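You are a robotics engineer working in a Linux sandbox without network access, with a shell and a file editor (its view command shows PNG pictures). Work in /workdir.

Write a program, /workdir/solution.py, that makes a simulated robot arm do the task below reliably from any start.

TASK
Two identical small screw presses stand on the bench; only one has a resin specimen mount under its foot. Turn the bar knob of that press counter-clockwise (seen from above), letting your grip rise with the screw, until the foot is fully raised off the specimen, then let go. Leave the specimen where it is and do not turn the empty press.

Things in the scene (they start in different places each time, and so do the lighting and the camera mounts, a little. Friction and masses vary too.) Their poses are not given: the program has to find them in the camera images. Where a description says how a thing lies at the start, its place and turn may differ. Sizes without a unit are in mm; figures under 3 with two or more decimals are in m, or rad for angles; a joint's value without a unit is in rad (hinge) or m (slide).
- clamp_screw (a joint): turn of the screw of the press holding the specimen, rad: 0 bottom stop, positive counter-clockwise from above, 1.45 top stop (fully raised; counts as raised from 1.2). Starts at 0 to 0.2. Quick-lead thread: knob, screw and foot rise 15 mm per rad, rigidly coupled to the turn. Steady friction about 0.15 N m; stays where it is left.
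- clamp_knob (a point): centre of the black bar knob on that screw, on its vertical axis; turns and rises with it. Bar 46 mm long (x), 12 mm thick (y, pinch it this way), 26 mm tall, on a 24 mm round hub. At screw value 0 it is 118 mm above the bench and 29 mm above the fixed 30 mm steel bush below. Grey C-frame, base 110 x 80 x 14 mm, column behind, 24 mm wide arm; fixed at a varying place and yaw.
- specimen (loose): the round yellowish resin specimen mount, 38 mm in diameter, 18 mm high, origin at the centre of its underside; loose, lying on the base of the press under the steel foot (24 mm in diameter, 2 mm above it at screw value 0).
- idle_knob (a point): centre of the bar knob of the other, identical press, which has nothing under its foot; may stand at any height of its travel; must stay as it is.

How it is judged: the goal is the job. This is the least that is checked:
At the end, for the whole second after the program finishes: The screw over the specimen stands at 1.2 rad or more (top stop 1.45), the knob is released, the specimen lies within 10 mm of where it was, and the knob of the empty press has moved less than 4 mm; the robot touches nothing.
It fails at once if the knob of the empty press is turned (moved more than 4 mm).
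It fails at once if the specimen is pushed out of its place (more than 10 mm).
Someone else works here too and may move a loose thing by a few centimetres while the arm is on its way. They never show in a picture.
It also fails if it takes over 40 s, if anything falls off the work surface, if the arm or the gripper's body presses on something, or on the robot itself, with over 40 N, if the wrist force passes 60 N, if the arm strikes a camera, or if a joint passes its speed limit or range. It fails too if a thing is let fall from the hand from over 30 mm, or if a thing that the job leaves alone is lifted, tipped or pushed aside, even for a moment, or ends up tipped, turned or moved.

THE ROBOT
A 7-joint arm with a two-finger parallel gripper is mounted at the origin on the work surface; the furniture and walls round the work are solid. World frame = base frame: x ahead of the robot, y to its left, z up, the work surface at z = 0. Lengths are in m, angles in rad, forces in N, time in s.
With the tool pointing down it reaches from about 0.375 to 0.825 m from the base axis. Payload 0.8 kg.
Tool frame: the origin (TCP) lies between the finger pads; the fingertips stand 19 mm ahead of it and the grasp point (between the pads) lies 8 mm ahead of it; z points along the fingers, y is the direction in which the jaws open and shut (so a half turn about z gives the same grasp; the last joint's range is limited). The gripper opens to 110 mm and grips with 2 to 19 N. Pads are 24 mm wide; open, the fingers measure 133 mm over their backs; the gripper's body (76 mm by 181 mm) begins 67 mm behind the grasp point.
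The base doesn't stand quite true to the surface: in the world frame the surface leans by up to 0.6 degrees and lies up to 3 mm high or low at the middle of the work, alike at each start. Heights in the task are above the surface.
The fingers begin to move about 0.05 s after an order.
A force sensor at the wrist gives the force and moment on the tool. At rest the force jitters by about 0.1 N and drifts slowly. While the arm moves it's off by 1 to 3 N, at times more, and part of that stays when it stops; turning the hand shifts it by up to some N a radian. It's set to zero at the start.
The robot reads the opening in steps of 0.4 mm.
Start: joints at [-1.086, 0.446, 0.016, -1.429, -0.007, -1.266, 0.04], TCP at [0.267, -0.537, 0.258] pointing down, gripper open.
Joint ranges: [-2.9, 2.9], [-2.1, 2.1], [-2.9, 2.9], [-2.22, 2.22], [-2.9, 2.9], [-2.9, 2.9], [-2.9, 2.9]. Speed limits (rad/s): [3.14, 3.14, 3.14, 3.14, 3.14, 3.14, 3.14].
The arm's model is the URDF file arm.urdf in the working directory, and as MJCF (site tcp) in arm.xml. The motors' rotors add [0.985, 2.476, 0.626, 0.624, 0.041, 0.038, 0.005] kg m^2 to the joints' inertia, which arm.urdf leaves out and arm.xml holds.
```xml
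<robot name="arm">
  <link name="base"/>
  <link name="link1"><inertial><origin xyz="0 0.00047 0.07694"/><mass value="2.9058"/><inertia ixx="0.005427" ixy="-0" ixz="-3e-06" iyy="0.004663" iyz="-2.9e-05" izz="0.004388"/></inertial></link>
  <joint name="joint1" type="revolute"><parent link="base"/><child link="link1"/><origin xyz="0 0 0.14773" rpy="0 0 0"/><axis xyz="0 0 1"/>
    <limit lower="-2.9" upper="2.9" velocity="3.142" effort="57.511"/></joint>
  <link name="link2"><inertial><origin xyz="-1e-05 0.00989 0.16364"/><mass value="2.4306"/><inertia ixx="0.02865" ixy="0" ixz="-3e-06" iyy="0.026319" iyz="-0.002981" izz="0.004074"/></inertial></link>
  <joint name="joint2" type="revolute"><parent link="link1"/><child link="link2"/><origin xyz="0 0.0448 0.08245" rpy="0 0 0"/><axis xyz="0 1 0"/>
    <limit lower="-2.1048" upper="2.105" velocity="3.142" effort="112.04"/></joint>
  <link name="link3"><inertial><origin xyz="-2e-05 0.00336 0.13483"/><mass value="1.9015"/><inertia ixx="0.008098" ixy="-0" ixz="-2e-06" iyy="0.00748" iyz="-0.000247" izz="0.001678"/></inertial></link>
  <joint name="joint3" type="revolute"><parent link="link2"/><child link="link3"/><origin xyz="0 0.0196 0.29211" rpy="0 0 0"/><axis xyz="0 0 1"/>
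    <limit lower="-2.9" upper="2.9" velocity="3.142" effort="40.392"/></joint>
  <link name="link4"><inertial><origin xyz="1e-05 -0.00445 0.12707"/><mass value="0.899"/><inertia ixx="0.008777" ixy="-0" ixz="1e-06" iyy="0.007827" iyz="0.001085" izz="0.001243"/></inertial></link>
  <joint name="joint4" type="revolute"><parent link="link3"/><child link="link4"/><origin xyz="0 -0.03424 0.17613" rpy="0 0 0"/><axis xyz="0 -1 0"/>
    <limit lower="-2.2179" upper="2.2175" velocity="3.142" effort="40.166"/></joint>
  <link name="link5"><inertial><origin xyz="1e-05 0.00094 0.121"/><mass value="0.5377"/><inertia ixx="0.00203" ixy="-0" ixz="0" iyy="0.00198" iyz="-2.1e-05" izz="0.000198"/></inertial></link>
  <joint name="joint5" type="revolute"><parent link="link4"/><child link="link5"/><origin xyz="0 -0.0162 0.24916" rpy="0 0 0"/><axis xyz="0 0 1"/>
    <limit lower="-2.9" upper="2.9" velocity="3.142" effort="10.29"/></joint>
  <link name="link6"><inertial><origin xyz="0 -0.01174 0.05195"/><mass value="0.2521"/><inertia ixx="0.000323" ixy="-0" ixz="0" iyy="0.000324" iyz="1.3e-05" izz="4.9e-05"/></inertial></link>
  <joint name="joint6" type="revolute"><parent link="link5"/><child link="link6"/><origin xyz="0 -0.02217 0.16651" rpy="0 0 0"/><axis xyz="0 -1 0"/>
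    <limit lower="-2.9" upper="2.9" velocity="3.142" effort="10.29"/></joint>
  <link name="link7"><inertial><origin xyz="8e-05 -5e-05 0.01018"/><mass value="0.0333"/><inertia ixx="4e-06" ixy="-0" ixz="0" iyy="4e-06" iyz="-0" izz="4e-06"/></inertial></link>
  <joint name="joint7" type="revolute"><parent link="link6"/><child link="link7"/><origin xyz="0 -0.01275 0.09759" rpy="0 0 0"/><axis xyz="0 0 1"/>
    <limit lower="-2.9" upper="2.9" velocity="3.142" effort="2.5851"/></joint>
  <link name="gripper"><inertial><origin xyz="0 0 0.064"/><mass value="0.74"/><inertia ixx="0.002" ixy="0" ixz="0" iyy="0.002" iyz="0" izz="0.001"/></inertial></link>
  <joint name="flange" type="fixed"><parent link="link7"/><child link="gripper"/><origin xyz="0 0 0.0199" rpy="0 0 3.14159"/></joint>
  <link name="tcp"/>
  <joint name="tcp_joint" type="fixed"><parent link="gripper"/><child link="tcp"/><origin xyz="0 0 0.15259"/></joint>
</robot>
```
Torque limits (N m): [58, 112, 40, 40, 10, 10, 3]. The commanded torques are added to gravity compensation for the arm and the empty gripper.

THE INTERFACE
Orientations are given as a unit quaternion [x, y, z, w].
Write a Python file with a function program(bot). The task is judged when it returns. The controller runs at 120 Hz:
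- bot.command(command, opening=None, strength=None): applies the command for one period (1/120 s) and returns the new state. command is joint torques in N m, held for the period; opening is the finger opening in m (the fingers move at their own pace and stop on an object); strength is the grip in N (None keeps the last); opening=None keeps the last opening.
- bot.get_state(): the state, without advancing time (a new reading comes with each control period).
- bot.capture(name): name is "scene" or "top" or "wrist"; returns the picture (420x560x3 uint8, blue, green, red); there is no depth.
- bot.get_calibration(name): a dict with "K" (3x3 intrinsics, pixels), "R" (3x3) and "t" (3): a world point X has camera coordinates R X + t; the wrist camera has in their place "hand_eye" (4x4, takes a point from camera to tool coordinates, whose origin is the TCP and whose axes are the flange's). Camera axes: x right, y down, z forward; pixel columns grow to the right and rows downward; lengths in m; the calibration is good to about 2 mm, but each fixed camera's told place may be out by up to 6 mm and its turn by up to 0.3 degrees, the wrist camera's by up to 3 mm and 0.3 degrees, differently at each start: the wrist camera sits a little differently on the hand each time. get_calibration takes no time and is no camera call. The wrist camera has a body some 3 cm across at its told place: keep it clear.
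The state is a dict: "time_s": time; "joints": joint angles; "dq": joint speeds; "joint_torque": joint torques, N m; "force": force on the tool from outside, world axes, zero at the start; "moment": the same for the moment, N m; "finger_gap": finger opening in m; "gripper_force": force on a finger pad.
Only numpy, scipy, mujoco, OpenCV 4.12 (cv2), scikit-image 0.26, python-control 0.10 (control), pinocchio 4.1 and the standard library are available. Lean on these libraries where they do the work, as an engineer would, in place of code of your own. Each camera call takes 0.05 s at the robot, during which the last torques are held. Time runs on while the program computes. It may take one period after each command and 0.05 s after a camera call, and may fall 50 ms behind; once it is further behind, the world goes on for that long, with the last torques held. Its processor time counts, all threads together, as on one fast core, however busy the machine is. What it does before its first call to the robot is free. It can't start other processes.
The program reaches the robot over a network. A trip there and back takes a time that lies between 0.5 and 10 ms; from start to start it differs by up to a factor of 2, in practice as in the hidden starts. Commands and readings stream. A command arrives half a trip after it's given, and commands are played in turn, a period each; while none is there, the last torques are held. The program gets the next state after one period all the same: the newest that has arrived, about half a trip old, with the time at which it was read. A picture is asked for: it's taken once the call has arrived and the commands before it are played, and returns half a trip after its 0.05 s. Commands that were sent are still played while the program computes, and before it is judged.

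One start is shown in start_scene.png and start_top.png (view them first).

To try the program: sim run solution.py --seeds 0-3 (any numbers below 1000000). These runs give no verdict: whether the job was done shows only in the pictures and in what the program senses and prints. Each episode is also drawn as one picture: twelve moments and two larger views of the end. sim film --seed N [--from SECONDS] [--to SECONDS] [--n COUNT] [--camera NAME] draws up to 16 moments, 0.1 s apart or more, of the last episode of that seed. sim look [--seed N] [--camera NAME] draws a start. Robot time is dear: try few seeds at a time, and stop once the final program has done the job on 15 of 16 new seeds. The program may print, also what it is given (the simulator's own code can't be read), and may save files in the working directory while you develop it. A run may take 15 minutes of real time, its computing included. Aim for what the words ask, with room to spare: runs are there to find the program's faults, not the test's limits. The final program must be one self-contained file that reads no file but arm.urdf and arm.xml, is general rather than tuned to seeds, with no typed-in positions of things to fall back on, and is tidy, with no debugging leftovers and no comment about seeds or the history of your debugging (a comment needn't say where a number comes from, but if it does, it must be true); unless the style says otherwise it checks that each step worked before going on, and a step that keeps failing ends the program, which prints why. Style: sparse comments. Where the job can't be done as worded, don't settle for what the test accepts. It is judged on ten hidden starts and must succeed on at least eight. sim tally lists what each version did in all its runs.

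View /workdir/start_scene.png

View /workdir/start_top.png

```bash
cd /workdir; ls -la; cat arm.xml; sim --help; nproc
```

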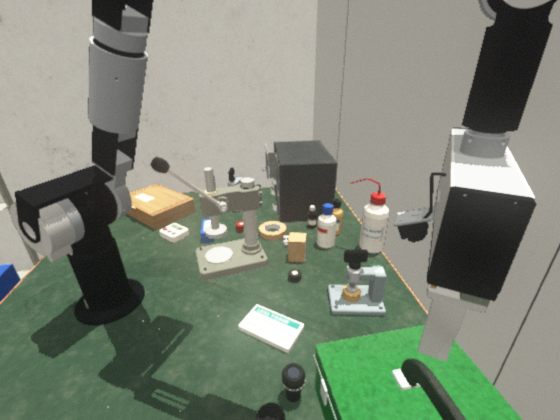

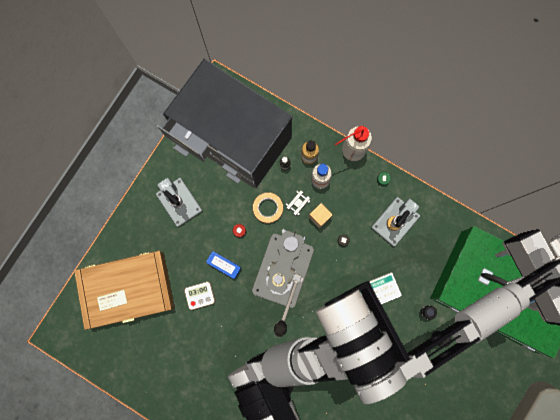

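```text
total 716
drwxr-xr-x  3 agent agent   4096 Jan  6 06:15 .
drwxr-xr-x 23 root  root    4096 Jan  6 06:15 ..
-rw-r--r--  1 agent agent   3439 Jan  1  1970 arm.urdf
-rw-r--r--  1 agent agent   2380 Jan  1  1970 arm.xml
drwxr-xr-x  2 agent agent   4096 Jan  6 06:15 pics
-rw-r--r--  1 agent agent 358558 Jan  1  1970 start_scene.png
-rw-r--r--  1 agent agent 348575 Jan  1  1970 start_top.png
<mujoco model="arm">
  <compiler angle="radian" eulerseq="XYZ"/>
  <worldbody>
    <body name="link1" pos="0 0 0.14773" euler="0 0 0">
      <joint name="joint1" axis="0 0 1" range="-2.9 2.9" armature="0.985"/>
      <inertial pos="0 0.00047 0.07694" mass="2.9058" fullinertia="0.005427 0.004663 0.004388 -0 -3e-06 -2.9e-05"/>
      <body name="link2" pos="0 0.0448 0.08245" euler="0 0 0">
        <joint name="joint2" axis="0 1 0" range="-2.1048 2.105" armature="2.48"/>
        <inertial pos="-1e-05 0.00989 0.16364" mass="2.4306" fullinertia="0.02865 0.026319 0.004074 0 -3e-06 -0.002981"/>
        <body name="link3" pos="0 0.0196 0.29211" euler="0 0 0">
          <joint name="joint3" axis="0 0 1" range="-2.9 2.9" armature="0.626"/>
          <inertial pos="-2e-05 0.00336 0.13483" mass="1.9015" fullinertia="0.008098 0.00748 0.001678 -0 -2e-06 -0.000247"/>
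          <body name="link4" pos="0 -0.03424 0.17613" euler="0 0 0">
            <joint name="joint4" axis="0 -1 0" range="-2.2179 2.2175" armature="0.624"/>
            <inertial pos="1e-05 -0.00445 0.12707" mass="0.899" fullinertia="0.008777 0.007827 0.001243 -0 1e-06 0.001085"/>
            <body name="link5" pos="0 -0.0162 0.24916" euler="0 0 0">
              <joint name="joint5" axis="0 0 1" range="-2.9 2.9" armature="0.0406"/>
              <inertial pos="1e-05 0.00094 0.121" mass="0.5377" fullinertia="0.00203 0.00198 0.000198 -0 0 -2.1e-05"/>
              <body name="link6" pos="0 -0.02217 0.16651" euler="0 0 0">
                <joint name="joint6" axis="0 -1 0" range="-2.9 2.9" armature="0.0382"/>
                <inertial pos="0 -0.01174 0.05195" mass="0.2521" fullinertia="0.000323 0.000324 4.9e-05 -0 0 1.3e-05"/>
                <body name="link7" pos="0 -0.01275 0.09759" euler="0 0 0">
                  <joint name="joint7" axis="0 0 1" range="-2.9 2.9" armature="0.00488"/>
                  <inertial pos="8e-05 -5e-05 0.01018" mass="0.0333" fullinertia="4e-06 4e-06 4e-06 -0 0 -0"/>
                  <body name="gripper" pos="0 0 0.0199" euler="0 0 3.14159">
                    <inertial pos="0 0 0.064" mass="0.74" diaginertia="0.002 0.002 0.001"/>
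                    <site name="tcp" pos="0 0 0.15259"/>
                  </body>
                </body>
              </body>
            </body>
          </body>
        </body>
      </body>
    </body>
  </worldbody>
</mujoco>usage: sim [-h] {run,look,film,tally} ...

positional arguments:
  {run,look,film,tally}

options:
  -h, --help            show this help message and exit
4
```

```bash
cd /workdir; for c in run look film tally; do sim $c --help; done; ls pics; python -c "import sys;print(sys.version)"; python -c "import mujoco;print(mujoco.__version__)"; sim tally
```

```text
usage: sim run [-h] [--seeds SEEDS] [--film] program

positional arguments:
  program

options:
  -h, --help     show this help message and exit
  --seeds SEEDS
  --film
usage: sim look [-h] [--seed SEED] [--camera CAMERA]

options:
  -h, --help       show this help message and exit
  --seed SEED
  --camera CAMERA
usage: sim film [-h] [--seed SEED] [--from START] [--to STOP] [--n N]
                [--camera CAMERA]

options:
  -h, --help       show this help message and exit
  --seed SEED
  --from START
  --to STOP
  --n N
  --camera CAMERA
usage: sim tally [-h] [program]

positional arguments:
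  program

options:
  -h, --help  show this help message and exit
3.13.15 (main, Aug  5 2026, 12:25:43) [GCC 15.3.0]
3.10.0
no runs yet
```

```bash
cd /workdir; for s in 1 2 3; do sim look --seed $s; done; sim look --seed 1 --camera wrist; ls pics
```

```text
picture: /workdir/pics/look_1.png
picture: /workdir/pics/look_2.png
picture: /workdir/pics/look_3.png
picture: /workdir/pics/look_4.png
look_1.png
look_2.png
look_3.png
look_4.png
```

View /workdir/pics/look_1.png

View /workdir/pics/look_2.png

View /workdir/pics/look_3.png

View /workdir/pics/look_4.png

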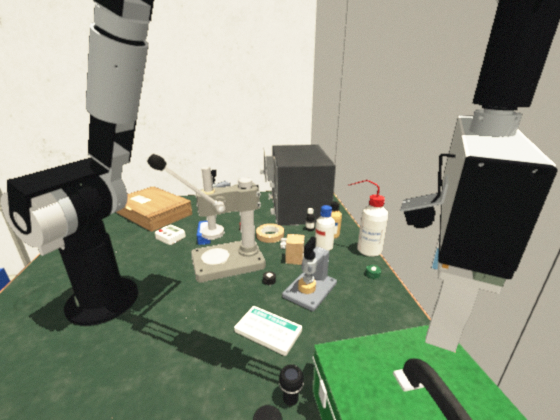

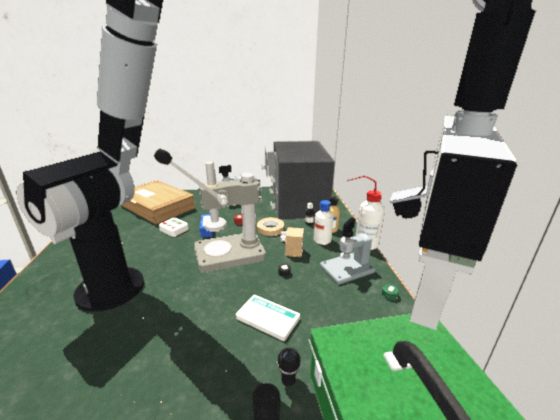

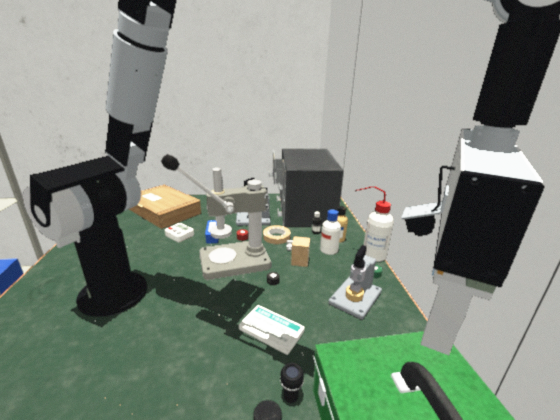

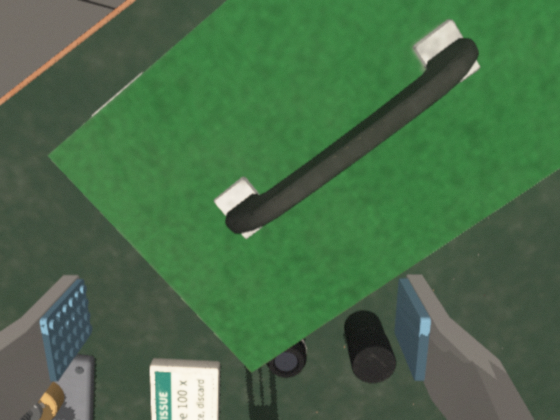

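```bash
cd /workdir; mkdir -p dev data; cat > dev/probe.py <<'E'
import numpy as np, cv2, pickle, time, os
def program(bot):
    out={}
    s=bot.get_state(); print(s)
    for n in ("scene","top","wrist"):
        out[n]=(bot.capture(n),bot.get_calibration(n)); print(n,out[n][1]); print(bot.get_state()["time_s"])
    out["s"]=s
    for i in range(5):
        s=bot.command(np.zeros(7)); print(s["time_s"],s["joints"],s["dq"])
    k=len(os.listdir("/workdir/data"))
    pickle.dump(out,open(f"/workdir/data/probe{k}.pkl","wb"))
E
sim run dev/probe.py --seeds 0-1; ls data pics
for s in 1 2 3 4 5 6 7 8 9 10 11 12; do sim look --seed $s --camera top; done
```

```text
seed 0: ran (1.49 s)
  peaks (forces smoothed over 0.04 s; joint_speed as a share of its limit): {'wrist_N': 0.04, 'joint_speed': 0.0}
  printed:
    {'time_s': 0.0, 'joints': array([-1.08580829,  0.44683238,  0.01568982, -1.4300766 , -0.00682317,
           -1.26621694,  0.04042047]), 'dq': array([-2.16169471e-03, -8.96075731e-04, -1.78171734e-03, -7.02130498e-05,
            1.01227416e-03,  3.31020043e-03,  3.31377711e-04]), 'joint_torque': array([ -0.05117308, -17.07626146,  -0.55416936,   6.89492015,
            -0.335972  ,  -0.01777843,   0.04807198]), 'force': array([0., 0., 0.]), 'moment': array([-0.00179746, -0.00116266, -0.00270366]), 'gripper_force': 0.0, 'finger_gap': 0.10981}
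    scene {'K': array([[309.66740177,   0.        , 279.15425988],
           [  0.        , 309.66740177, 209.98882908],
           [  0.        ,   0.        ,   1.        ]]), 'R': array([[ 0.79469736, -0.60655922, -0.02328133],
           [-0.27705865, -0.32833465, -0.90301432],
           [ 0.54008759,  0.72407339, -0.42897916]]), 't': array([-0.36146814,  0.18686865,  0.68165784])}
    0.05
    top {'K': array([[531.82759046,   0.        , 281.46542113],
           [  0.        , 531.82759046, 212.32605269],
           [  0.        ,   0.        ,   1.        ]]), 'R': array([[ 0.00261251, -0.99997046,  0.00722934],
           [-0.98905121, -0.00365054, -0.14752756],
           [ 0.1475496 , -0.00676477, -0.98903152]]), 't': array([-0.01793931,  0.45658451,  1.34178097])}
    0.1
    wrist {'K': array([[471.00521366,   0.        , 281.46078814],
           [  0.        , 471.00521366, 208.24112278],
           [  0.        ,   0.        ,   1.        ]]), 'hand_eye': array([[-4.55706966e-05, -9.52503096e-01, -3.04528900e-01,
             8.30871179e-02],
           [ 9.99999974e-01,  2.50738610e-05, -2.28069079e-04,
             1.19082242e-02],
           [ 2.24872219e-04, -3.04528902e-01,  9.52503069e-01,
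            -1.32797735e-01],
           [ 0.00000000e+00,  0.00000000e+00,  0.00000000e+00,
             1.00000000e+00]])}
    0.15
    0.1583 [-1.08579755  0.44683053  0.01567688 -1.43008575 -0.00680593 -1.26619585
      0.04041894] [-0.00012164 -0.00069853  0.00052118  0.00159676  0.00091148  0.00141748
      0.00103742]
    0.1667 [-1.08579486  0.44684161  0.01566701 -1.43006943 -0.00682352 -1.26617772
      0.04038357] [-1.96735456e-04  5.09905300e-04 -5.13792087e-05  1.11897493e-03
      1.38248416e-04 -1.40554271e-03  3.14360800e-04]
    0.175 [-1.08579904  0.44682309  0.01565033 -1.43010416 -0.00683213 -1.26618613
      0.0404149 ] [ 1.34806185e-03 -1.70661322e-03 -1.18289068e-03  4.59435021e-04
     -1.45831768e-03 -1.40913297e-05  9.88946346e-04]
    0.1833 [-1.08580944  0.44682401  0.0156405  -1.43007883 -0.00684154 -1.26617383
      0.04039434] [-0.00038146  0.00091778  0.00123024 -0.00076255 -0.00024205 -0.00060191
      0.00077201]
    0.1917 [-1.08580733  0.446834    0.0156511  -1.43008514 -0.00683803 -1.2661799
      0.04039726] [ 0.00065653  0.00115122  0.00025224 -0.00209349 -0.0004486   0.00221977
     -0.00097672]
seed 1: ran (1.49 s)
  peaks (forces smoothed over 0.04 s; joint_speed as a share of its limit): {'wrist_N': 0.04, 'joint_speed': 0.0}
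  printed:
    {'time_s': 0.0, 'joints': array([-1.08579507,  0.44684449,  0.01567139, -1.43008975, -0.00681944,
           -1.26618199,  0.04039435]), 'dq': array([-1.84766363e-03, -9.85492415e-05,  2.31542793e-03,  1.78757938e-03,
            1.28184055e-03,  1.68013400e-03,  9.46621823e-04]), 'joint_torque': array([-4.41614040e-02, -1.70240879e+01, -5.29087651e-01,  6.95702689e+00,
           -2.89496492e-01,  2.25985520e-03,  4.72550785e-02]), 'force': array([0., 0., 0.]), 'moment': array([ 0.002668  , -0.00610427,  0.00180601]), 'gripper_force': 0.0, 'finger_gap': 0.10981}
    scene {'K': array([[309.66740177,   0.        , 279.15425988],
           [  0.        , 309.66740177, 209.98882908],
           [  0.        ,   0.        ,   1.        ]]), 'R': array([[ 0.79340584, -0.60868356,  0.00339089],
           [-0.25910626, -0.34276976, -0.90297998],
           [ 0.55079136,  0.71555099, -0.42966925]]), 't': array([-0.37659738,  0.19084851,  0.65579763])}
    0.05
    top {'K': array([[531.82759046,   0.        , 281.46542113],
           [  0.        , 531.82759046, 212.32605269],
           [  0.        ,   0.        ,   1.        ]]), 'R': array([[-0.01921332, -0.99977108,  0.00941495],
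           [-0.99219895,  0.01790599, -0.12337184],
           [ 0.12317502, -0.01171188, -0.99231585]]), 't': array([-0.02612299,  0.4232926 ,  1.34801269])}
    0.1
    wrist {'K': array([[471.00521366,   0.        , 281.46078814],
           [  0.        , 471.00521366, 208.24112278],
           [  0.        ,   0.        ,   1.        ]]), 'hand_eye': array([[-4.55706966e-05, -9.52503096e-01, -3.04528900e-01,
             8.30870417e-02],
           [ 9.99999974e-01,  2.50738610e-05, -2.28069079e-04,
             1.19088423e-02],
           [ 2.24872219e-04, -3.04528902e-01,  9.52503069e-01,
            -1.32797517e-01],
           [ 0.00000000e+00,  0.00000000e+00,  0.00000000e+00,
             1.00000000e+00]])}
    0.15
    0.1583 [-1.08579187  0.44684066  0.01567024 -1.4300852  -0.00682329 -1.26617911
      0.04039736] [ 2.05393627e-03  1.96208187e-03 -1.01098716e-03 -9.48860122e-05
      2.06083772e-03  1.87479246e-03 -2.70172581e-03]
    0.1667 [-1.08578986  0.44683467  0.01568231 -1.43008431 -0.00683543 -1.26618711
      0.04040803] [-0.00052138  0.00013659 -0.0025539   0.00119855 -0.00051481  0.00012984
     -0.00145242]
    0.175 [-1.08579035  0.44685266  0.01567621 -1.43007392 -0.00683661 -1.26619094
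      0.04037983] [-0.00049855 -0.00133397 -0.00265031  0.00159906  0.00088764 -0.00041562
     -0.00034024]
    0.1833 [-1.08580686  0.44682618  0.01567843 -1.43008437 -0.00681164 -1.2661731
      0.04038518] [ 5.19681811e-04  4.76796315e-04  5.41802041e-04 -8.56253000e-05
     -3.93538255e-04 -1.14751983e-03  5.10184363e-04]
    0.1917 [-1.08578884  0.44683308  0.0156867  -1.43008405 -0.00683955 -1.26617515
      0.04038932] [ 3.09632065e-04  7.79489562e-05  9.08223746e-04 -9.14421813e-04
      1.66218832e-03 -4.27796765e-04  4.78262128e-04]
seed 0 drawn, picture: /workdir/pics/film_2_0.png
seed 1 drawn, picture: /workdir/pics/film_2_1.png
2 run
data:
probe0.pkl
probe1.pkl

pics:
film_2_0.png
film_2_1.png
look_1.png
look_2.png
look_3.png
look_4.png
picture: /workdir/pics/look_5.png
picture: /workdir/pics/look_6.png
picture: /workdir/pics/look_7.png
picture: /workdir/pics/look_8.png
picture: /workdir/pics/look_9.png
picture: /workdir/pics/look_10.png
picture: /workdir/pics/look_11.png
picture: /workdir/pics/look_12.png
picture: /workdir/pics/look_13.png
picture: /workdir/pics/look_14.png
picture: /workdir/pics/look_15.png
picture: /workdir/pics/look_16.png
```

```bash
cd /workdir; python -c "
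import cv2,numpy as np
ims=[cv2.imread(f'pics/look_{i}.png') for i in range(5,17)]
print(ims[0].shape)
c=[cv2.resize(i[90:330,110:490],None,fx=1.7,fy=1.7,interpolation=cv2.INTER_CUBIC) for i in ims]
cv2.imwrite('dev/m.png',np.vstack([np.hstack(c[i:i+3]) for i in range(0,12,3)]))
"
```

View /workdir/dev/m.png

```text
(420, 560, 3)
```

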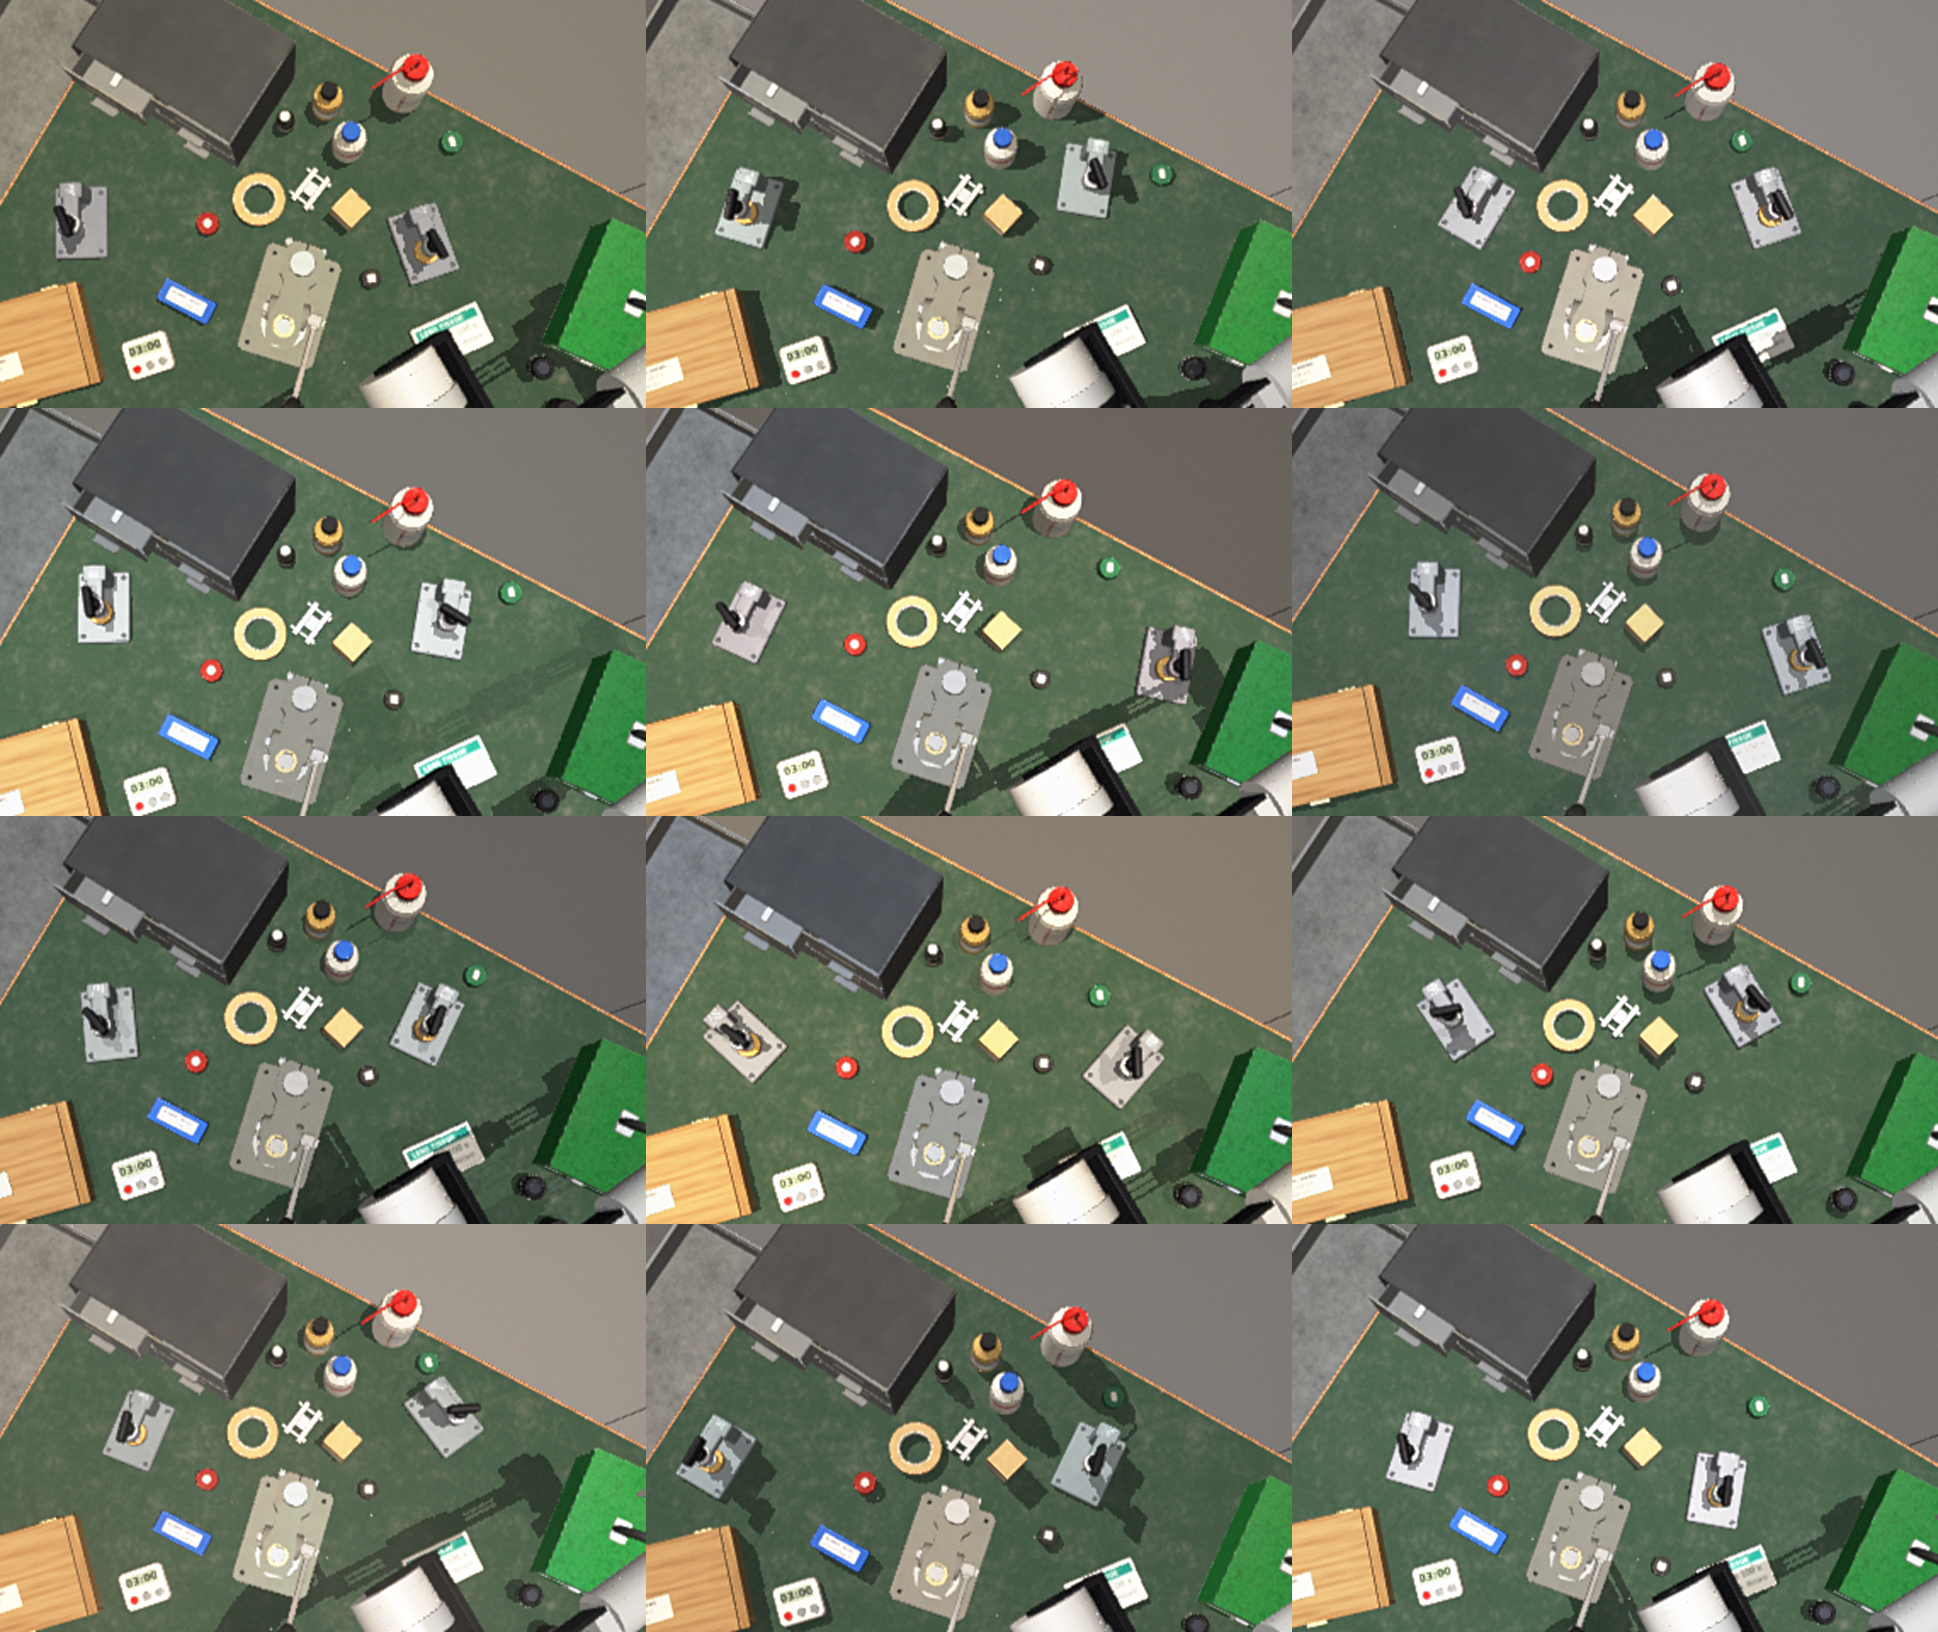

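```bash
cd /workdir; cat > dev/geo.py <<'E'
import numpy as np, cv2, pickle, mujoco
np.set_printoptions(precision=4,suppress=True)
d0=pickle.load(open('data/probe0.pkl','rb'))
m=mujoco.MjModel.from_xml_path('arm.xml'); d=mujoco.MjData(m)
d.qpos[:]=d0['s']['joints']; mujoco.mj_forward(m,d)
p=d.site_xpos[0];R=d.site_xmat[0].reshape(3,3);print(p,R)
he=d0['wrist'][1]['hand_eye']; c=p+R@he[:3,3]; print('wrist cam',c)
def proj(n,X):
    k=d0[n][1]; u=k['K']@(k['R']@X+k['t']); return u[:2]/u[2]
for n in('scene','top'):
    k=d0[n][1];print(n,-k['R'].T@k['t'],proj(n,c),proj(n,p))
    cv2.imwrite(f'dev/{n}.png',cv2.resize(d0[n][0],None,fx=3,fy=3,interpolation=cv2.INTER_CUBIC))
E
python dev/geo.py
```

View /workdir/dev/scene.png

View /workdir/dev/top.png

```text
[ 0.2667 -0.5371  0.2568] [[ 0.4447 -0.8957 -0.0005]
 [-0.8957 -0.4447  0.0014]
 [-0.0015 -0.0002 -1.    ]]
wrist cam [ 0.2931 -0.617   0.3894]
scene [-0.013  -0.6331  0.4554] [625.1125 172.4695] [442.8285 284.3626]
top [ 0.2534 -0.0179  1.3901] [593.0696 251.1792] [520.1236 267.4397]
```

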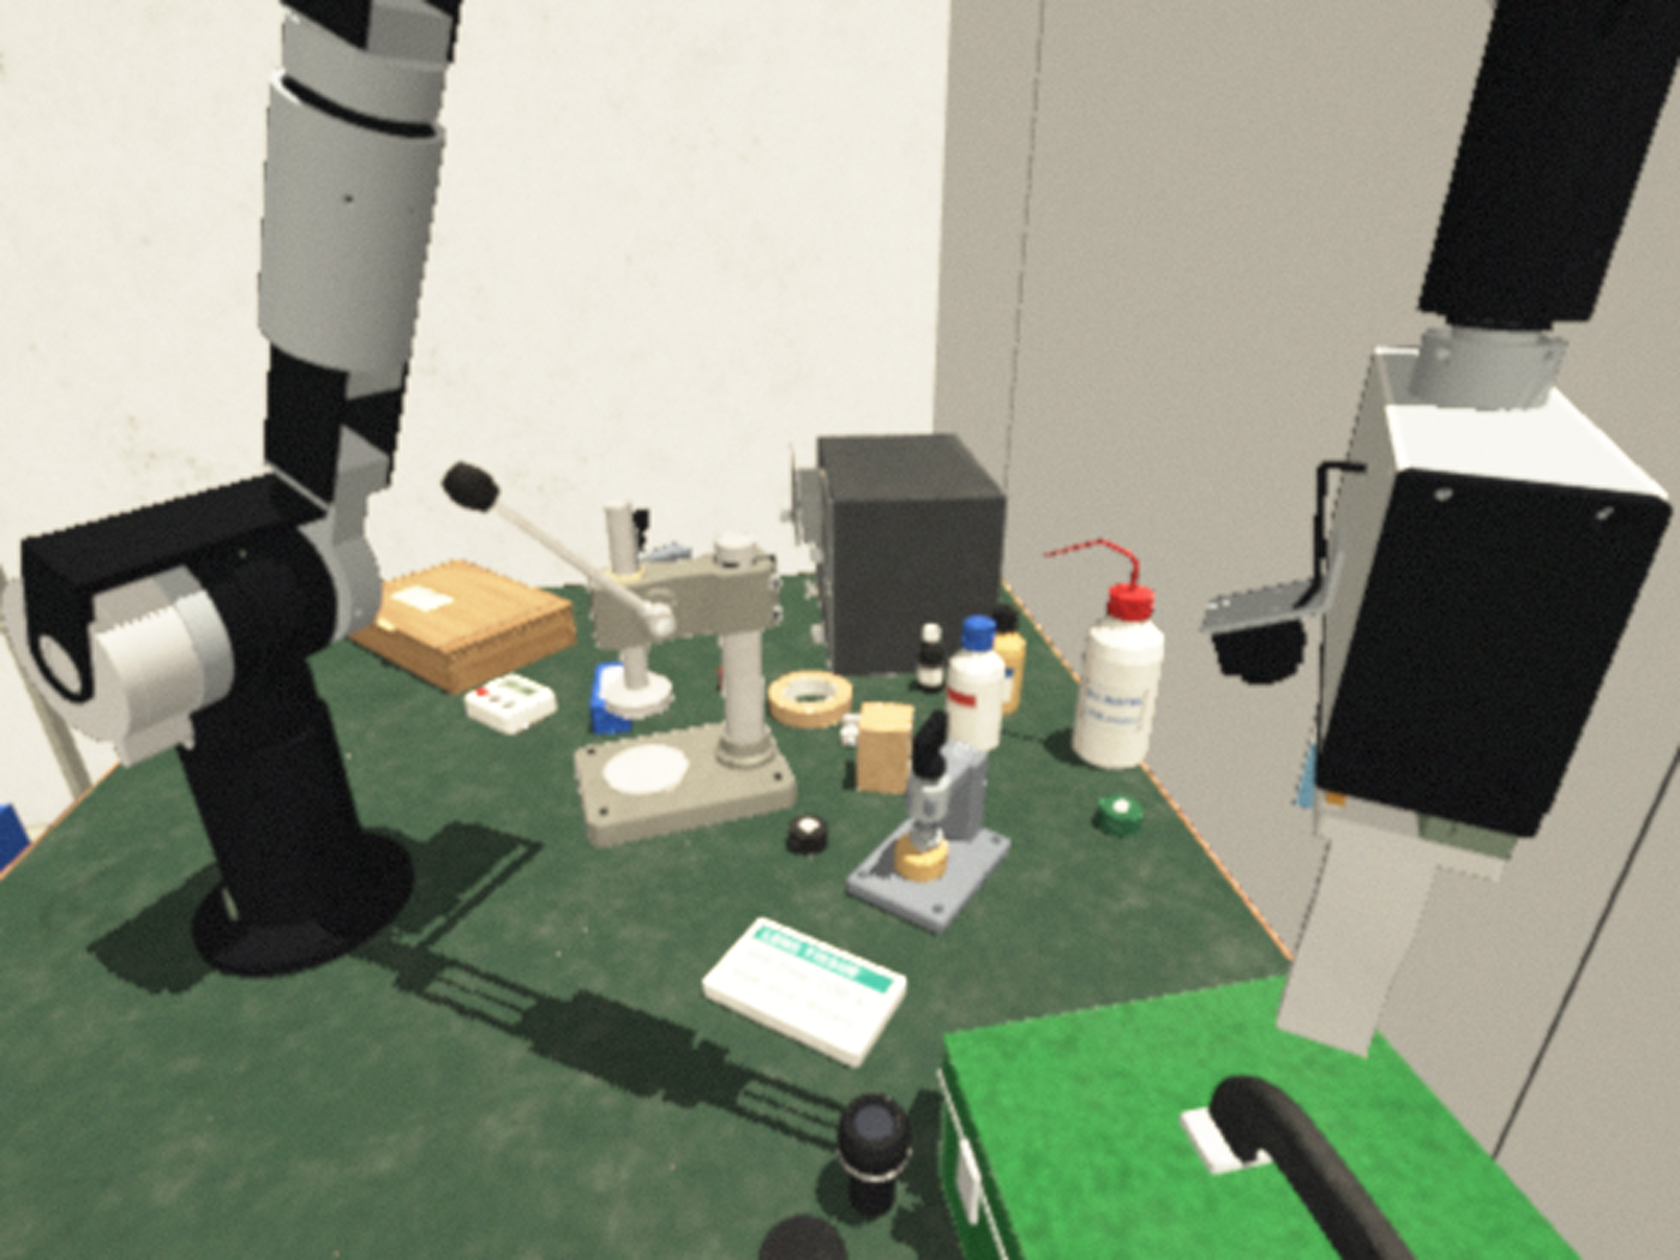

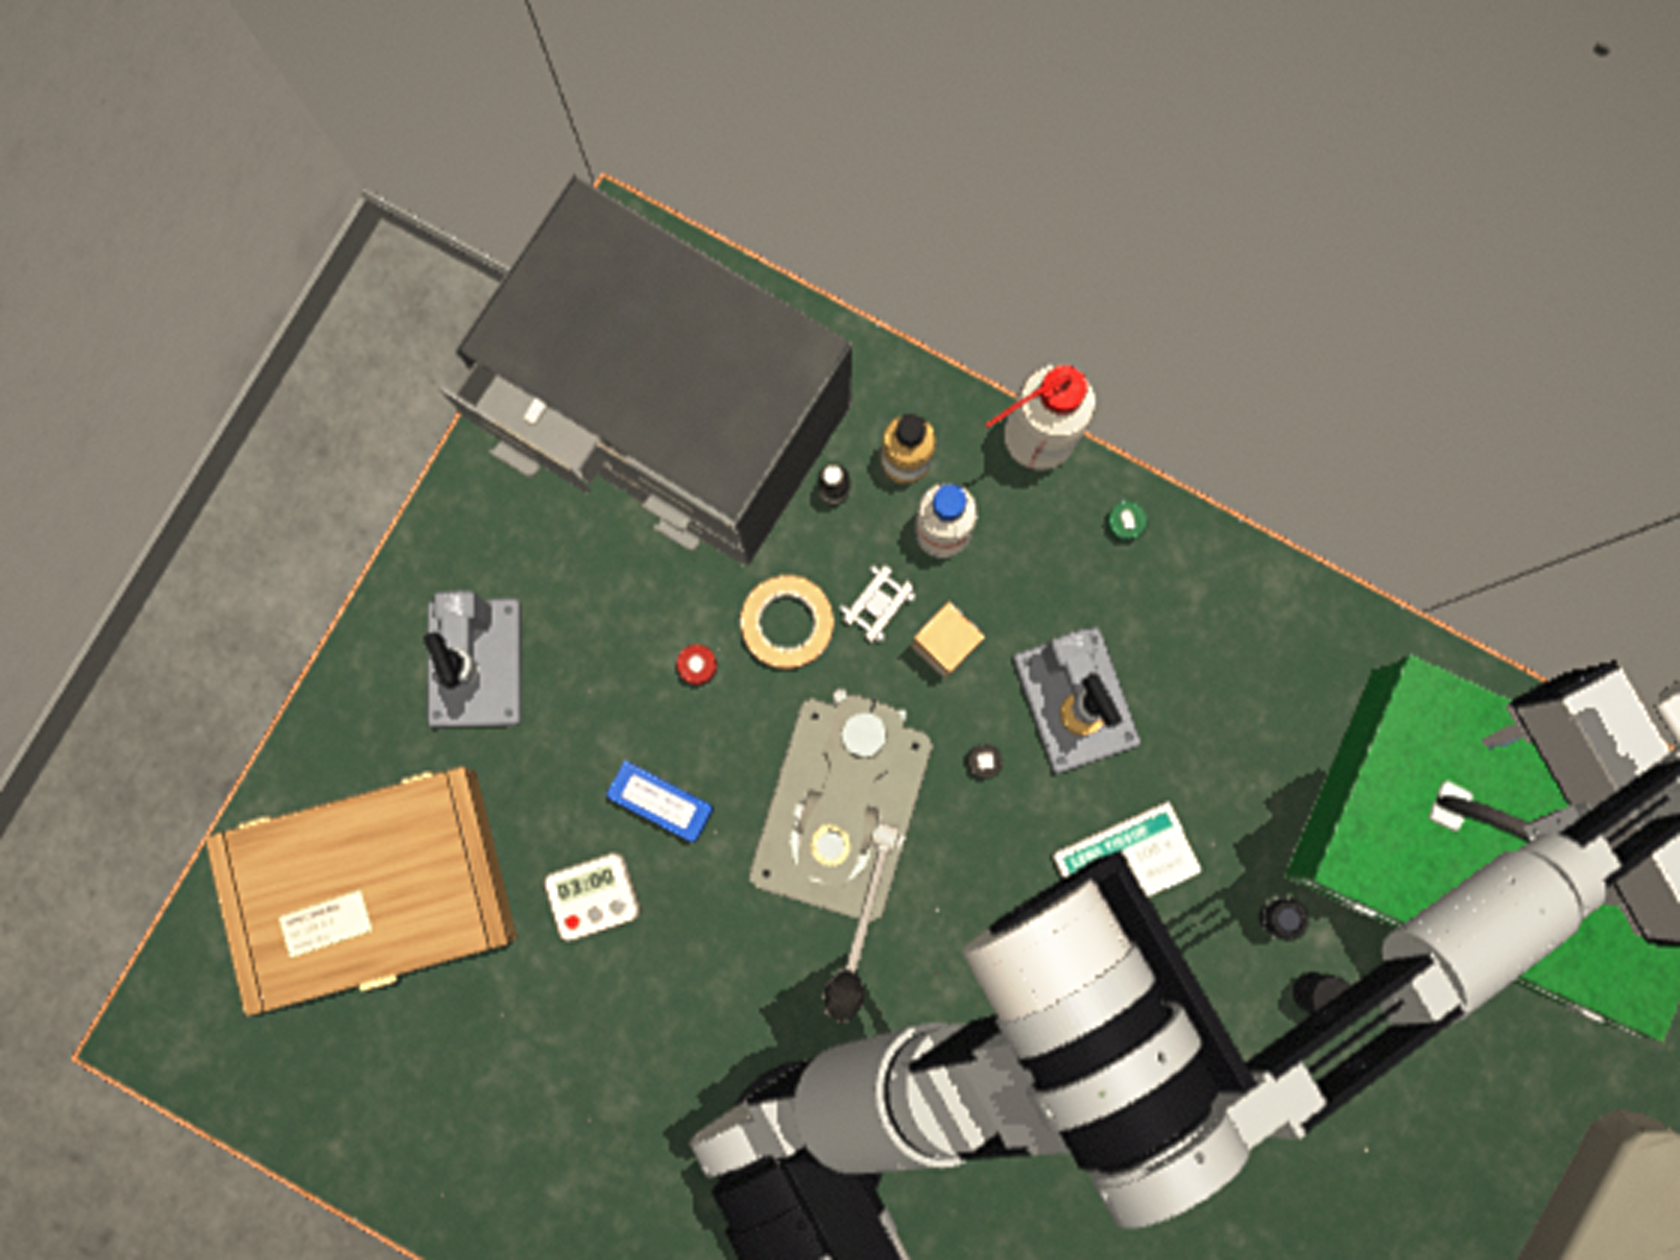

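```bash
cd /workdir; cat >> dev/geo.py <<'E'
def P(n):
    k=d0[n][1]; return k['K']@np.c_[k['R'],k['t']]
def tri(a,b):
    a=(np.array(a,float)-1)/3;b=(np.array(b,float)-1)/3
    X=cv2.triangulatePoints(P('scene'),P('top'),a,b)[:,0];X=X[:3]/X[3];return X,proj('scene',X)-a,proj('top',X)-b
for n,a,b in [('lever',(470,485),(843,995)),('ram',(620,507),(830,845)),('col',(735,545),(864,735)),('washcap',(1131,592),(1064,387)),('nozzle',(1045,555),(988,425)),('blue',(979,625),(950,500)),('boxcorner',(1003,495),(850,345)),('boxc2',(832,500),(738,523)),('drawer',(793,445),(445,390)),('knob',(932,728),(1100,700)),('basec',(940,922),(1138,742)),('case',(945,1035),(1410,657)),('case2',(945,1035),(1315,880)),('handle',(1240,1085),(1450,803))]:
    print(n,*tri(a,b))
def bp(u,z):
    k=d0['top'][1];C=-k['R'].T@k['t'];r=k['R'].T@np.linalg.solve(k['K'],np.r_[(np.array(u)-1)/3,1]);return C+r*(z-C[2])/r[2]
print(bp((600,175),0),bp((1540,680),0),bp((475,663),.014),bp((1077,700),.014))
E
python dev/geo.py
```

```text
[ 0.2667 -0.5371  0.2568] [[ 0.4447 -0.8957 -0.0005]
 [-0.8957 -0.4447  0.0014]
 [-0.0015 -0.0002 -1.    ]]
wrist cam [ 0.2931 -0.617   0.3894]
scene [-0.013  -0.6331  0.4554] [625.1125 172.4695] [442.8285 284.3626]
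top [ 0.2534 -0.0179  1.3901] [593.0696 251.1792] [520.1236 267.4397]
lever [ 0.148  -0.0252  0.2821] [-2.9366  0.2045] [ 0.2713 -0.9509]
ram [ 0.2497 -0.0187  0.2457] [-3.5101  0.3298] [ 0.4846 -1.144 ]
col [ 0.3297 -0.0455  0.2065] [-2.9947  0.3465] [ 0.5071 -0.9403]
washcap [ 0.6078 -0.213   0.1521] [-3.0356  0.5659] [ 0.8223 -0.767 ]
nozzle [ 0.572  -0.1488  0.1738] [-2.8165  0.4852] [ 0.7354 -0.7802]
blue [ 0.5261 -0.1222  0.1113] [-2.6718  0.4245] [ 0.6299 -0.7608]
boxcorner [ 0.6333 -0.0416  0.1891] [-2.2272  0.3734] [ 0.6397 -0.7169]
boxc2 [0.4946 0.0472 0.1881] [-2.1666  0.2951] [ 0.5057 -0.7692]
drawer [0.6064 0.2745 0.1781] [-2.1383  0.2773] [ 0.5898 -0.9571]
knob [ 0.3599 -0.2371  0.1235] [-4.8634  0.6985] [ 0.8567 -1.1431]
basec [ 0.3315 -0.2881  0.006 ] [-3.4267  0.4968] [ 0.5375 -0.7459]
case [ 0.35   -0.4693  0.1077] [ 88.6894 -25.9869] [-7.8597 16.0637]
case2 [ 0.2132 -0.4099  0.0925] [-5.6882  0.8046] [ 0.6657 -0.9358]
handle [ 0.2733 -0.5158  0.1166] [-10.1876   1.8748] [ 1.4219 -1.2721]
[0.8543 0.1807 0.    ] [ 0.3778 -0.6439  0.    ] [0.4082 0.2868 0.014 ] [ 0.3665 -0.2337  0.014 ]
```

```bash
cd /workdir; cat > dev/topdet.py <<'E'
import numpy as np, cv2
BASE=(0.110,0.080); BASE_TOP=0.014
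def project(cam,X):
    K,R,t=cam; u=(X@R.T+t)@K.T; return u[...,:2]/u[...,2:]
def plan_view(img,cam,xs,ys,z):
    K,R,t=cam
    H=K@np.c_[R[:,1]*(ys[1]-ys[0]),R[:,0]*(xs[1]-xs[0]),R@[xs[0],ys[0],z]+t]
    return cv2.warpPerspective(img,H,(len(ys),len(xs)),flags=cv2.INTER_LINEAR|cv2.WARP_INVERSE_MAP)
def box(yaw,L,W,step,n):
    x,y=np.mgrid[-n:n+1,-n:n+1]*step
    a=x*np.cos(yaw)+y*np.sin(yaw); b=y*np.cos(yaw)-x*np.sin(yaw)
    return (np.clip((L/2-abs(a))/step+.5,0,1)*np.clip((W/2-abs(b))/step+.5,0,1)).astype(np.float32)
def find(img,cam,dbg=False):
    step=.003; xs=np.arange(-.1,.85,step); ys=np.arange(-.75,.75,step)
    f=img.astype(np.float32)
    green=(f[...,1]-(f[...,0]+f[...,2])/2)/(f.sum(2)+15)
    bench=np.median(green[green>.05])
    solid=np.clip(1.5-2*green/bench,0,1).astype(np.float32)
    v=f.max(2); 
    dark=(np.clip((70-v)/25,0,1)*solid).astype(np.float32)
    S=plan_view(solid,cam,xs,ys,BASE_TOP); D=plan_view(dark,cam,xs,ys,.125)
    sc=[];yaws=np.arange(24)*np.pi/24
    for a in yaws:
        i=box(a,*BASE,step,28); o=box(a,BASE[0]+.024,BASE[1]+.024,step,28)-i
        e=i-box(a,BASE[0]-.024,BASE[1]-.024,step,28)
        sc.append(cv2.filter2D(S,-1,(i/i.sum()+e/e.sum())/2-o/o.sum()))
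    sc=np.array(sc); best=sc.max(0)
    kn=np.max([cv2.filter2D(D,-1,(lambda k:k/k.sum())(box(a,.044,.010,step,9))) for a in yaws[::2]],0)
    kd=cv2.dilate(kn,cv2.getStructuringElement(cv2.MORPH_ELLIPSE,(15,15)))
    tot=best*kd; out=[]
    for _ in range(4):
        i,j=np.unravel_index(tot.argmax(),tot.shape)
        out.append((xs[i],ys[j],yaws[sc[:,i,j].argmax()],best[i,j],kd[i,j]))
        cv2.circle(tot,(int(j),int(i)),30,0,-1)
    if dbg: return out,np.hstack([S,D,best])
    return out
if __name__=='__main__':
    import pickle,time
    np.set_printoptions(precision=3,suppress=True,linewidth=200)
    k=pickle.load(open('data/probe0.pkl','rb'))['top'][1]; cam=(k['K'],k['R'],k['t'])
    for n in range(5,17):
        t=time.process_time();o,im=find(cv2.imread(f'pics/look_{n}.png'),cam,True);print(n-4,np.array(o).ravel(),round(time.process_time()-t,2))
    cv2.imwrite('dev/m.png',np.clip(im*255,0,255))
E
python dev/topdet.py
```

```text
1 [ 0.41   0.288  0.     0.852  0.892  0.368 -0.234  0.262  0.849  0.881  0.002  0.045  2.225  0.388  1.     0.224 -0.27   2.094  0.394  0.962] 2.09
2 [ 0.431  0.255  2.88   0.839  0.757  0.464 -0.264  3.011  0.799  0.664  0.071 -0.423  2.225  0.421  0.999  0.218 -0.282  1.963  0.431  0.969] 1.85
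3 [ 0.419 -0.312  0.262  0.832  0.611  0.428  0.129  2.618  0.853  0.586 -0.028  0.033  0.393  0.402  1.     0.068 -0.453  2.225  0.375  0.997] 1.77
4 [ 0.443  0.255  0.     0.802  0.773  0.413 -0.261  2.88   0.775  0.687 -0.037  0.036  2.225  0.446  0.989  0.188 -0.273  2.094  0.414  0.922] 1.84
5 [ 0.344 -0.381  2.88   0.821  0.708  0.422  0.255  2.618  0.829  0.68  -0.031  0.039  0.524  0.421  1.     0.203 -0.276  2.094  0.421  0.966] 1.6
6 [ 0.452  0.195  0.     0.833  0.618  0.362 -0.357  0.262  0.882  0.558  0.005  0.057  2.094  0.407  1.     0.056 -0.393  2.094  0.408  0.956] 1.48
7 [ 0.431  0.246  0.131  0.802  0.822  0.422 -0.24   2.618  0.791  0.75   0.218 -0.261  1.963  0.415  0.991 -0.031  0.06   0.393  0.402  1.   ] 1.63
8 [ 0.353 -0.315  2.356  0.808  0.721  0.404  0.261  0.785  0.817  0.578  0.2   -0.276  1.963  0.432  0.997  0.056 -0.423  2.225  0.43   0.983] 1.97
9 [ 0.449 -0.276  0.524  0.875  0.719  0.437  0.162  0.524  0.789  0.704  0.206 -0.288  1.963  0.442  0.974  0.056 -0.429  2.094  0.43   0.998] 1.8
10 [ 0.431  0.201  2.749  0.874  0.542  0.446 -0.267  0.654  0.858  0.546 -0.025  0.054  0.524  0.408  1.     0.065 -0.399  2.225  0.416  0.978] 1.59
11 [ 0.395  0.303  2.618  0.858  0.915  0.371 -0.264  2.618  0.798  0.912 -0.034  0.042  2.094  0.466  1.     0.176 -0.285  1.963  0.467  0.997] 1.7
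12 [ 0.332 -0.234  3.011  0.835  0.689  0.401  0.216  2.88   0.868  0.594 -0.028  0.066  0.393  0.422  1.     0.041 -0.39   2.225  0.415  0.993] 1.72
[ WARN:0@21.048] global loadsave.cpp:1063 imwrite_ Unsupported depth image for selected encoder is fallbacked to CV_8U.
```

```bash
cd /workdir; cat > dev/armlib.py <<'E'
import mujoco, numpy as np
from scipy.spatial.transform import Rotation
DT=1/120
TORQUE=np.array([58,112,40,40,10,10,3.])
def down(yaw):
    c,s=np.cos(yaw),np.sin(yaw); return np.array([[c,s,0],[s,-c,0],[0,0,-1.]])
def ease(s):
    s=min(max(s,0),1); return s**3*(10-15*s+6*s*s)
class Arm:
    def __init__(s,bot):
        s.m=mujoco.MjModel.from_xml_path('arm.xml'); s.m.opt.gravity[:]=0; s.d=mujoco.MjData(s.m)
        s.bot=bot; s.st=bot.get_state(); s.q=s.st['joints'].copy(); s.dq=np.zeros(7); s.I=np.zeros(7); s.log=[]
        p,R=s.fk(s.q); s.pose=np.r_[p,np.arctan2(R[1,0],R[0,0])]
    def fk(s,q):
        s.d.qpos[:]=q; mujoco.mj_kinematics(s.m,s.d); return s.d.site_xpos[0].copy(),s.d.site_xmat[0].reshape(3,3).copy()
    def jac(s):
        mujoco.mj_comPos(s.m,s.d); J=np.zeros((6,7)); mujoco.mj_jacSite(s.m,s.d,J[:3],J[3:],0); return J
    def ik(s,pose,q):
        q=q.copy(); free=[0,1,3,4,5,6]
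        for _ in range(3):
            p,R=s.fk(q); e=np.r_[pose[:3]-p,Rotation.from_matrix(down(pose[3])@R.T).as_rotvec()]
            q[free]+=np.linalg.solve(s.jac()[:,free],e)
        return q
    def step(s,pose,**kw):
        q=s.ik(pose,s.q); dq=(q-s.q)/DT; ddq=np.clip((dq-s.dq)/DT,-15,15)
        e=s.q-s.st['joints']; ev=s.dq-s.st['dq']
        s.d.qpos[:]=q; s.d.qvel[:]=dq; mujoco.mj_forward(s.m,s.d)
        M=np.zeros((7,7))
        for i in range(7): mujoco.mj_mulM(s.m,s.d,M[i],np.eye(7)[i])
        w=20.
        s.I=np.clip(s.I+4*DT*w*w*(M@e),-.15*TORQUE,.15*TORQUE)
        tau=M@(ddq+w*w*e+1.6*w*ev)+s.d.qfrc_bias+s.I
        tau=np.clip(tau,-TORQUE,TORQUE)
        s.q,s.dq,s.pose=q,dq,np.array(pose)
        s.st=s.bot.command(tau,**kw)
        s.log.append(dict(s.st,qr=q,dqr=dq,tau=tau,I=s.I.copy(),pose=s.pose))
    def move(s,goal,T,**kw):
        pol=lambda p:np.array([np.hypot(p[0],p[1]),np.arctan2(p[1],p[0]),p[2],p[3]])
        a,b=pol(s.pose),pol(goal); n=int(T/DT)
        for i in range(n):
            r,t,z,y=a+(b-a)*ease((i+1)/n); s.step(np.array([r*np.cos(t),r*np.sin(t),z,y]),**kw)
    def hold(s,T,**kw):
        for i in range(int(T/DT)): s.step(s.pose,**kw)
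E
cat > dev/survey_main.py <<'E'
def program(bot):
    import pickle,os,time
    cv2.setNumThreads(1)
    arm=Arm(bot); img=bot.capture('top'); k=bot.get_calibration('top')
    ps=sorted(find(img,(k['K'],k['R'],k['t']))[:2],key=lambda p:p[1]); print(ps)
    out=dict(top=(img,k),ps=ps,views=[],cal=bot.get_calibration('wrist'))
    arm.st=bot.get_state(); print(arm.st['time_s'])
    th=np.arctan2(arm.pose[1],arm.pose[0])
    arm.move([.46*np.cos(th),.46*np.sin(th),.29,arm.pose[3]],1.0)
    for x,y,a,_,_ in ps:
        a=(a+np.pi/2)%np.pi-np.pi/2
        for yaw,z in((a-np.pi/2,.27),(a,.25),(a,.19),(a+np.pi/2 if y>0 else a+.8,.25)):
            arm.move([x,y,z,yaw],1.8 if z==.27 else 1.2); arm.hold(.4)
            q=arm.st['joints']; im=bot.capture('wrist'); out['views'].append((im,q,bot.get_state()['joints']))
        arm.move([x,y,.29,arm.pose[3]],.6)
    for i in range(60):
        st=bot.command(np.zeros(7))
        if i%20==0: print(st['joints']-arm.st['joints'])
    out['log']=arm.log
    pickle.dump(out,open(f"/workdir/data/survey{len(os.listdir('/workdir/data'))}.pkl",'wb'))
E
(cat dev/armlib.py; sed '/^if __name__/,$d' dev/topdet.py; cat dev/survey_main.py) > dev/survey.py; sim run dev/survey.py --seeds 2; ls data
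```

```text
seed 2: stopped at 10.11 s: joint 7 passed its speed limit (10.11 s, 0.52 s of it while the program computed)
  peaks (forces smoothed over 0.04 s; joint_speed as a share of its limit): {'wrist_N': 2.35, 'joint_speed': 1.11}
  printed:
    [(np.float64(0.48200000000000054), np.float64(-0.26399999999999957), np.float64(2.8797932657906435), np.float32(0.7816411), np.float32(0.6767326)), (np.float64(0.4550000000000005), np.float64(0.2670000000000008), np.float64(2.748893571891069), np.float32(0.8155698), np.float32(0.77844524))]
    0.5667
seed 2 drawn, picture: /workdir/pics/film_3_2.png
1 run
probe0.pkl
probe1.pkl
```

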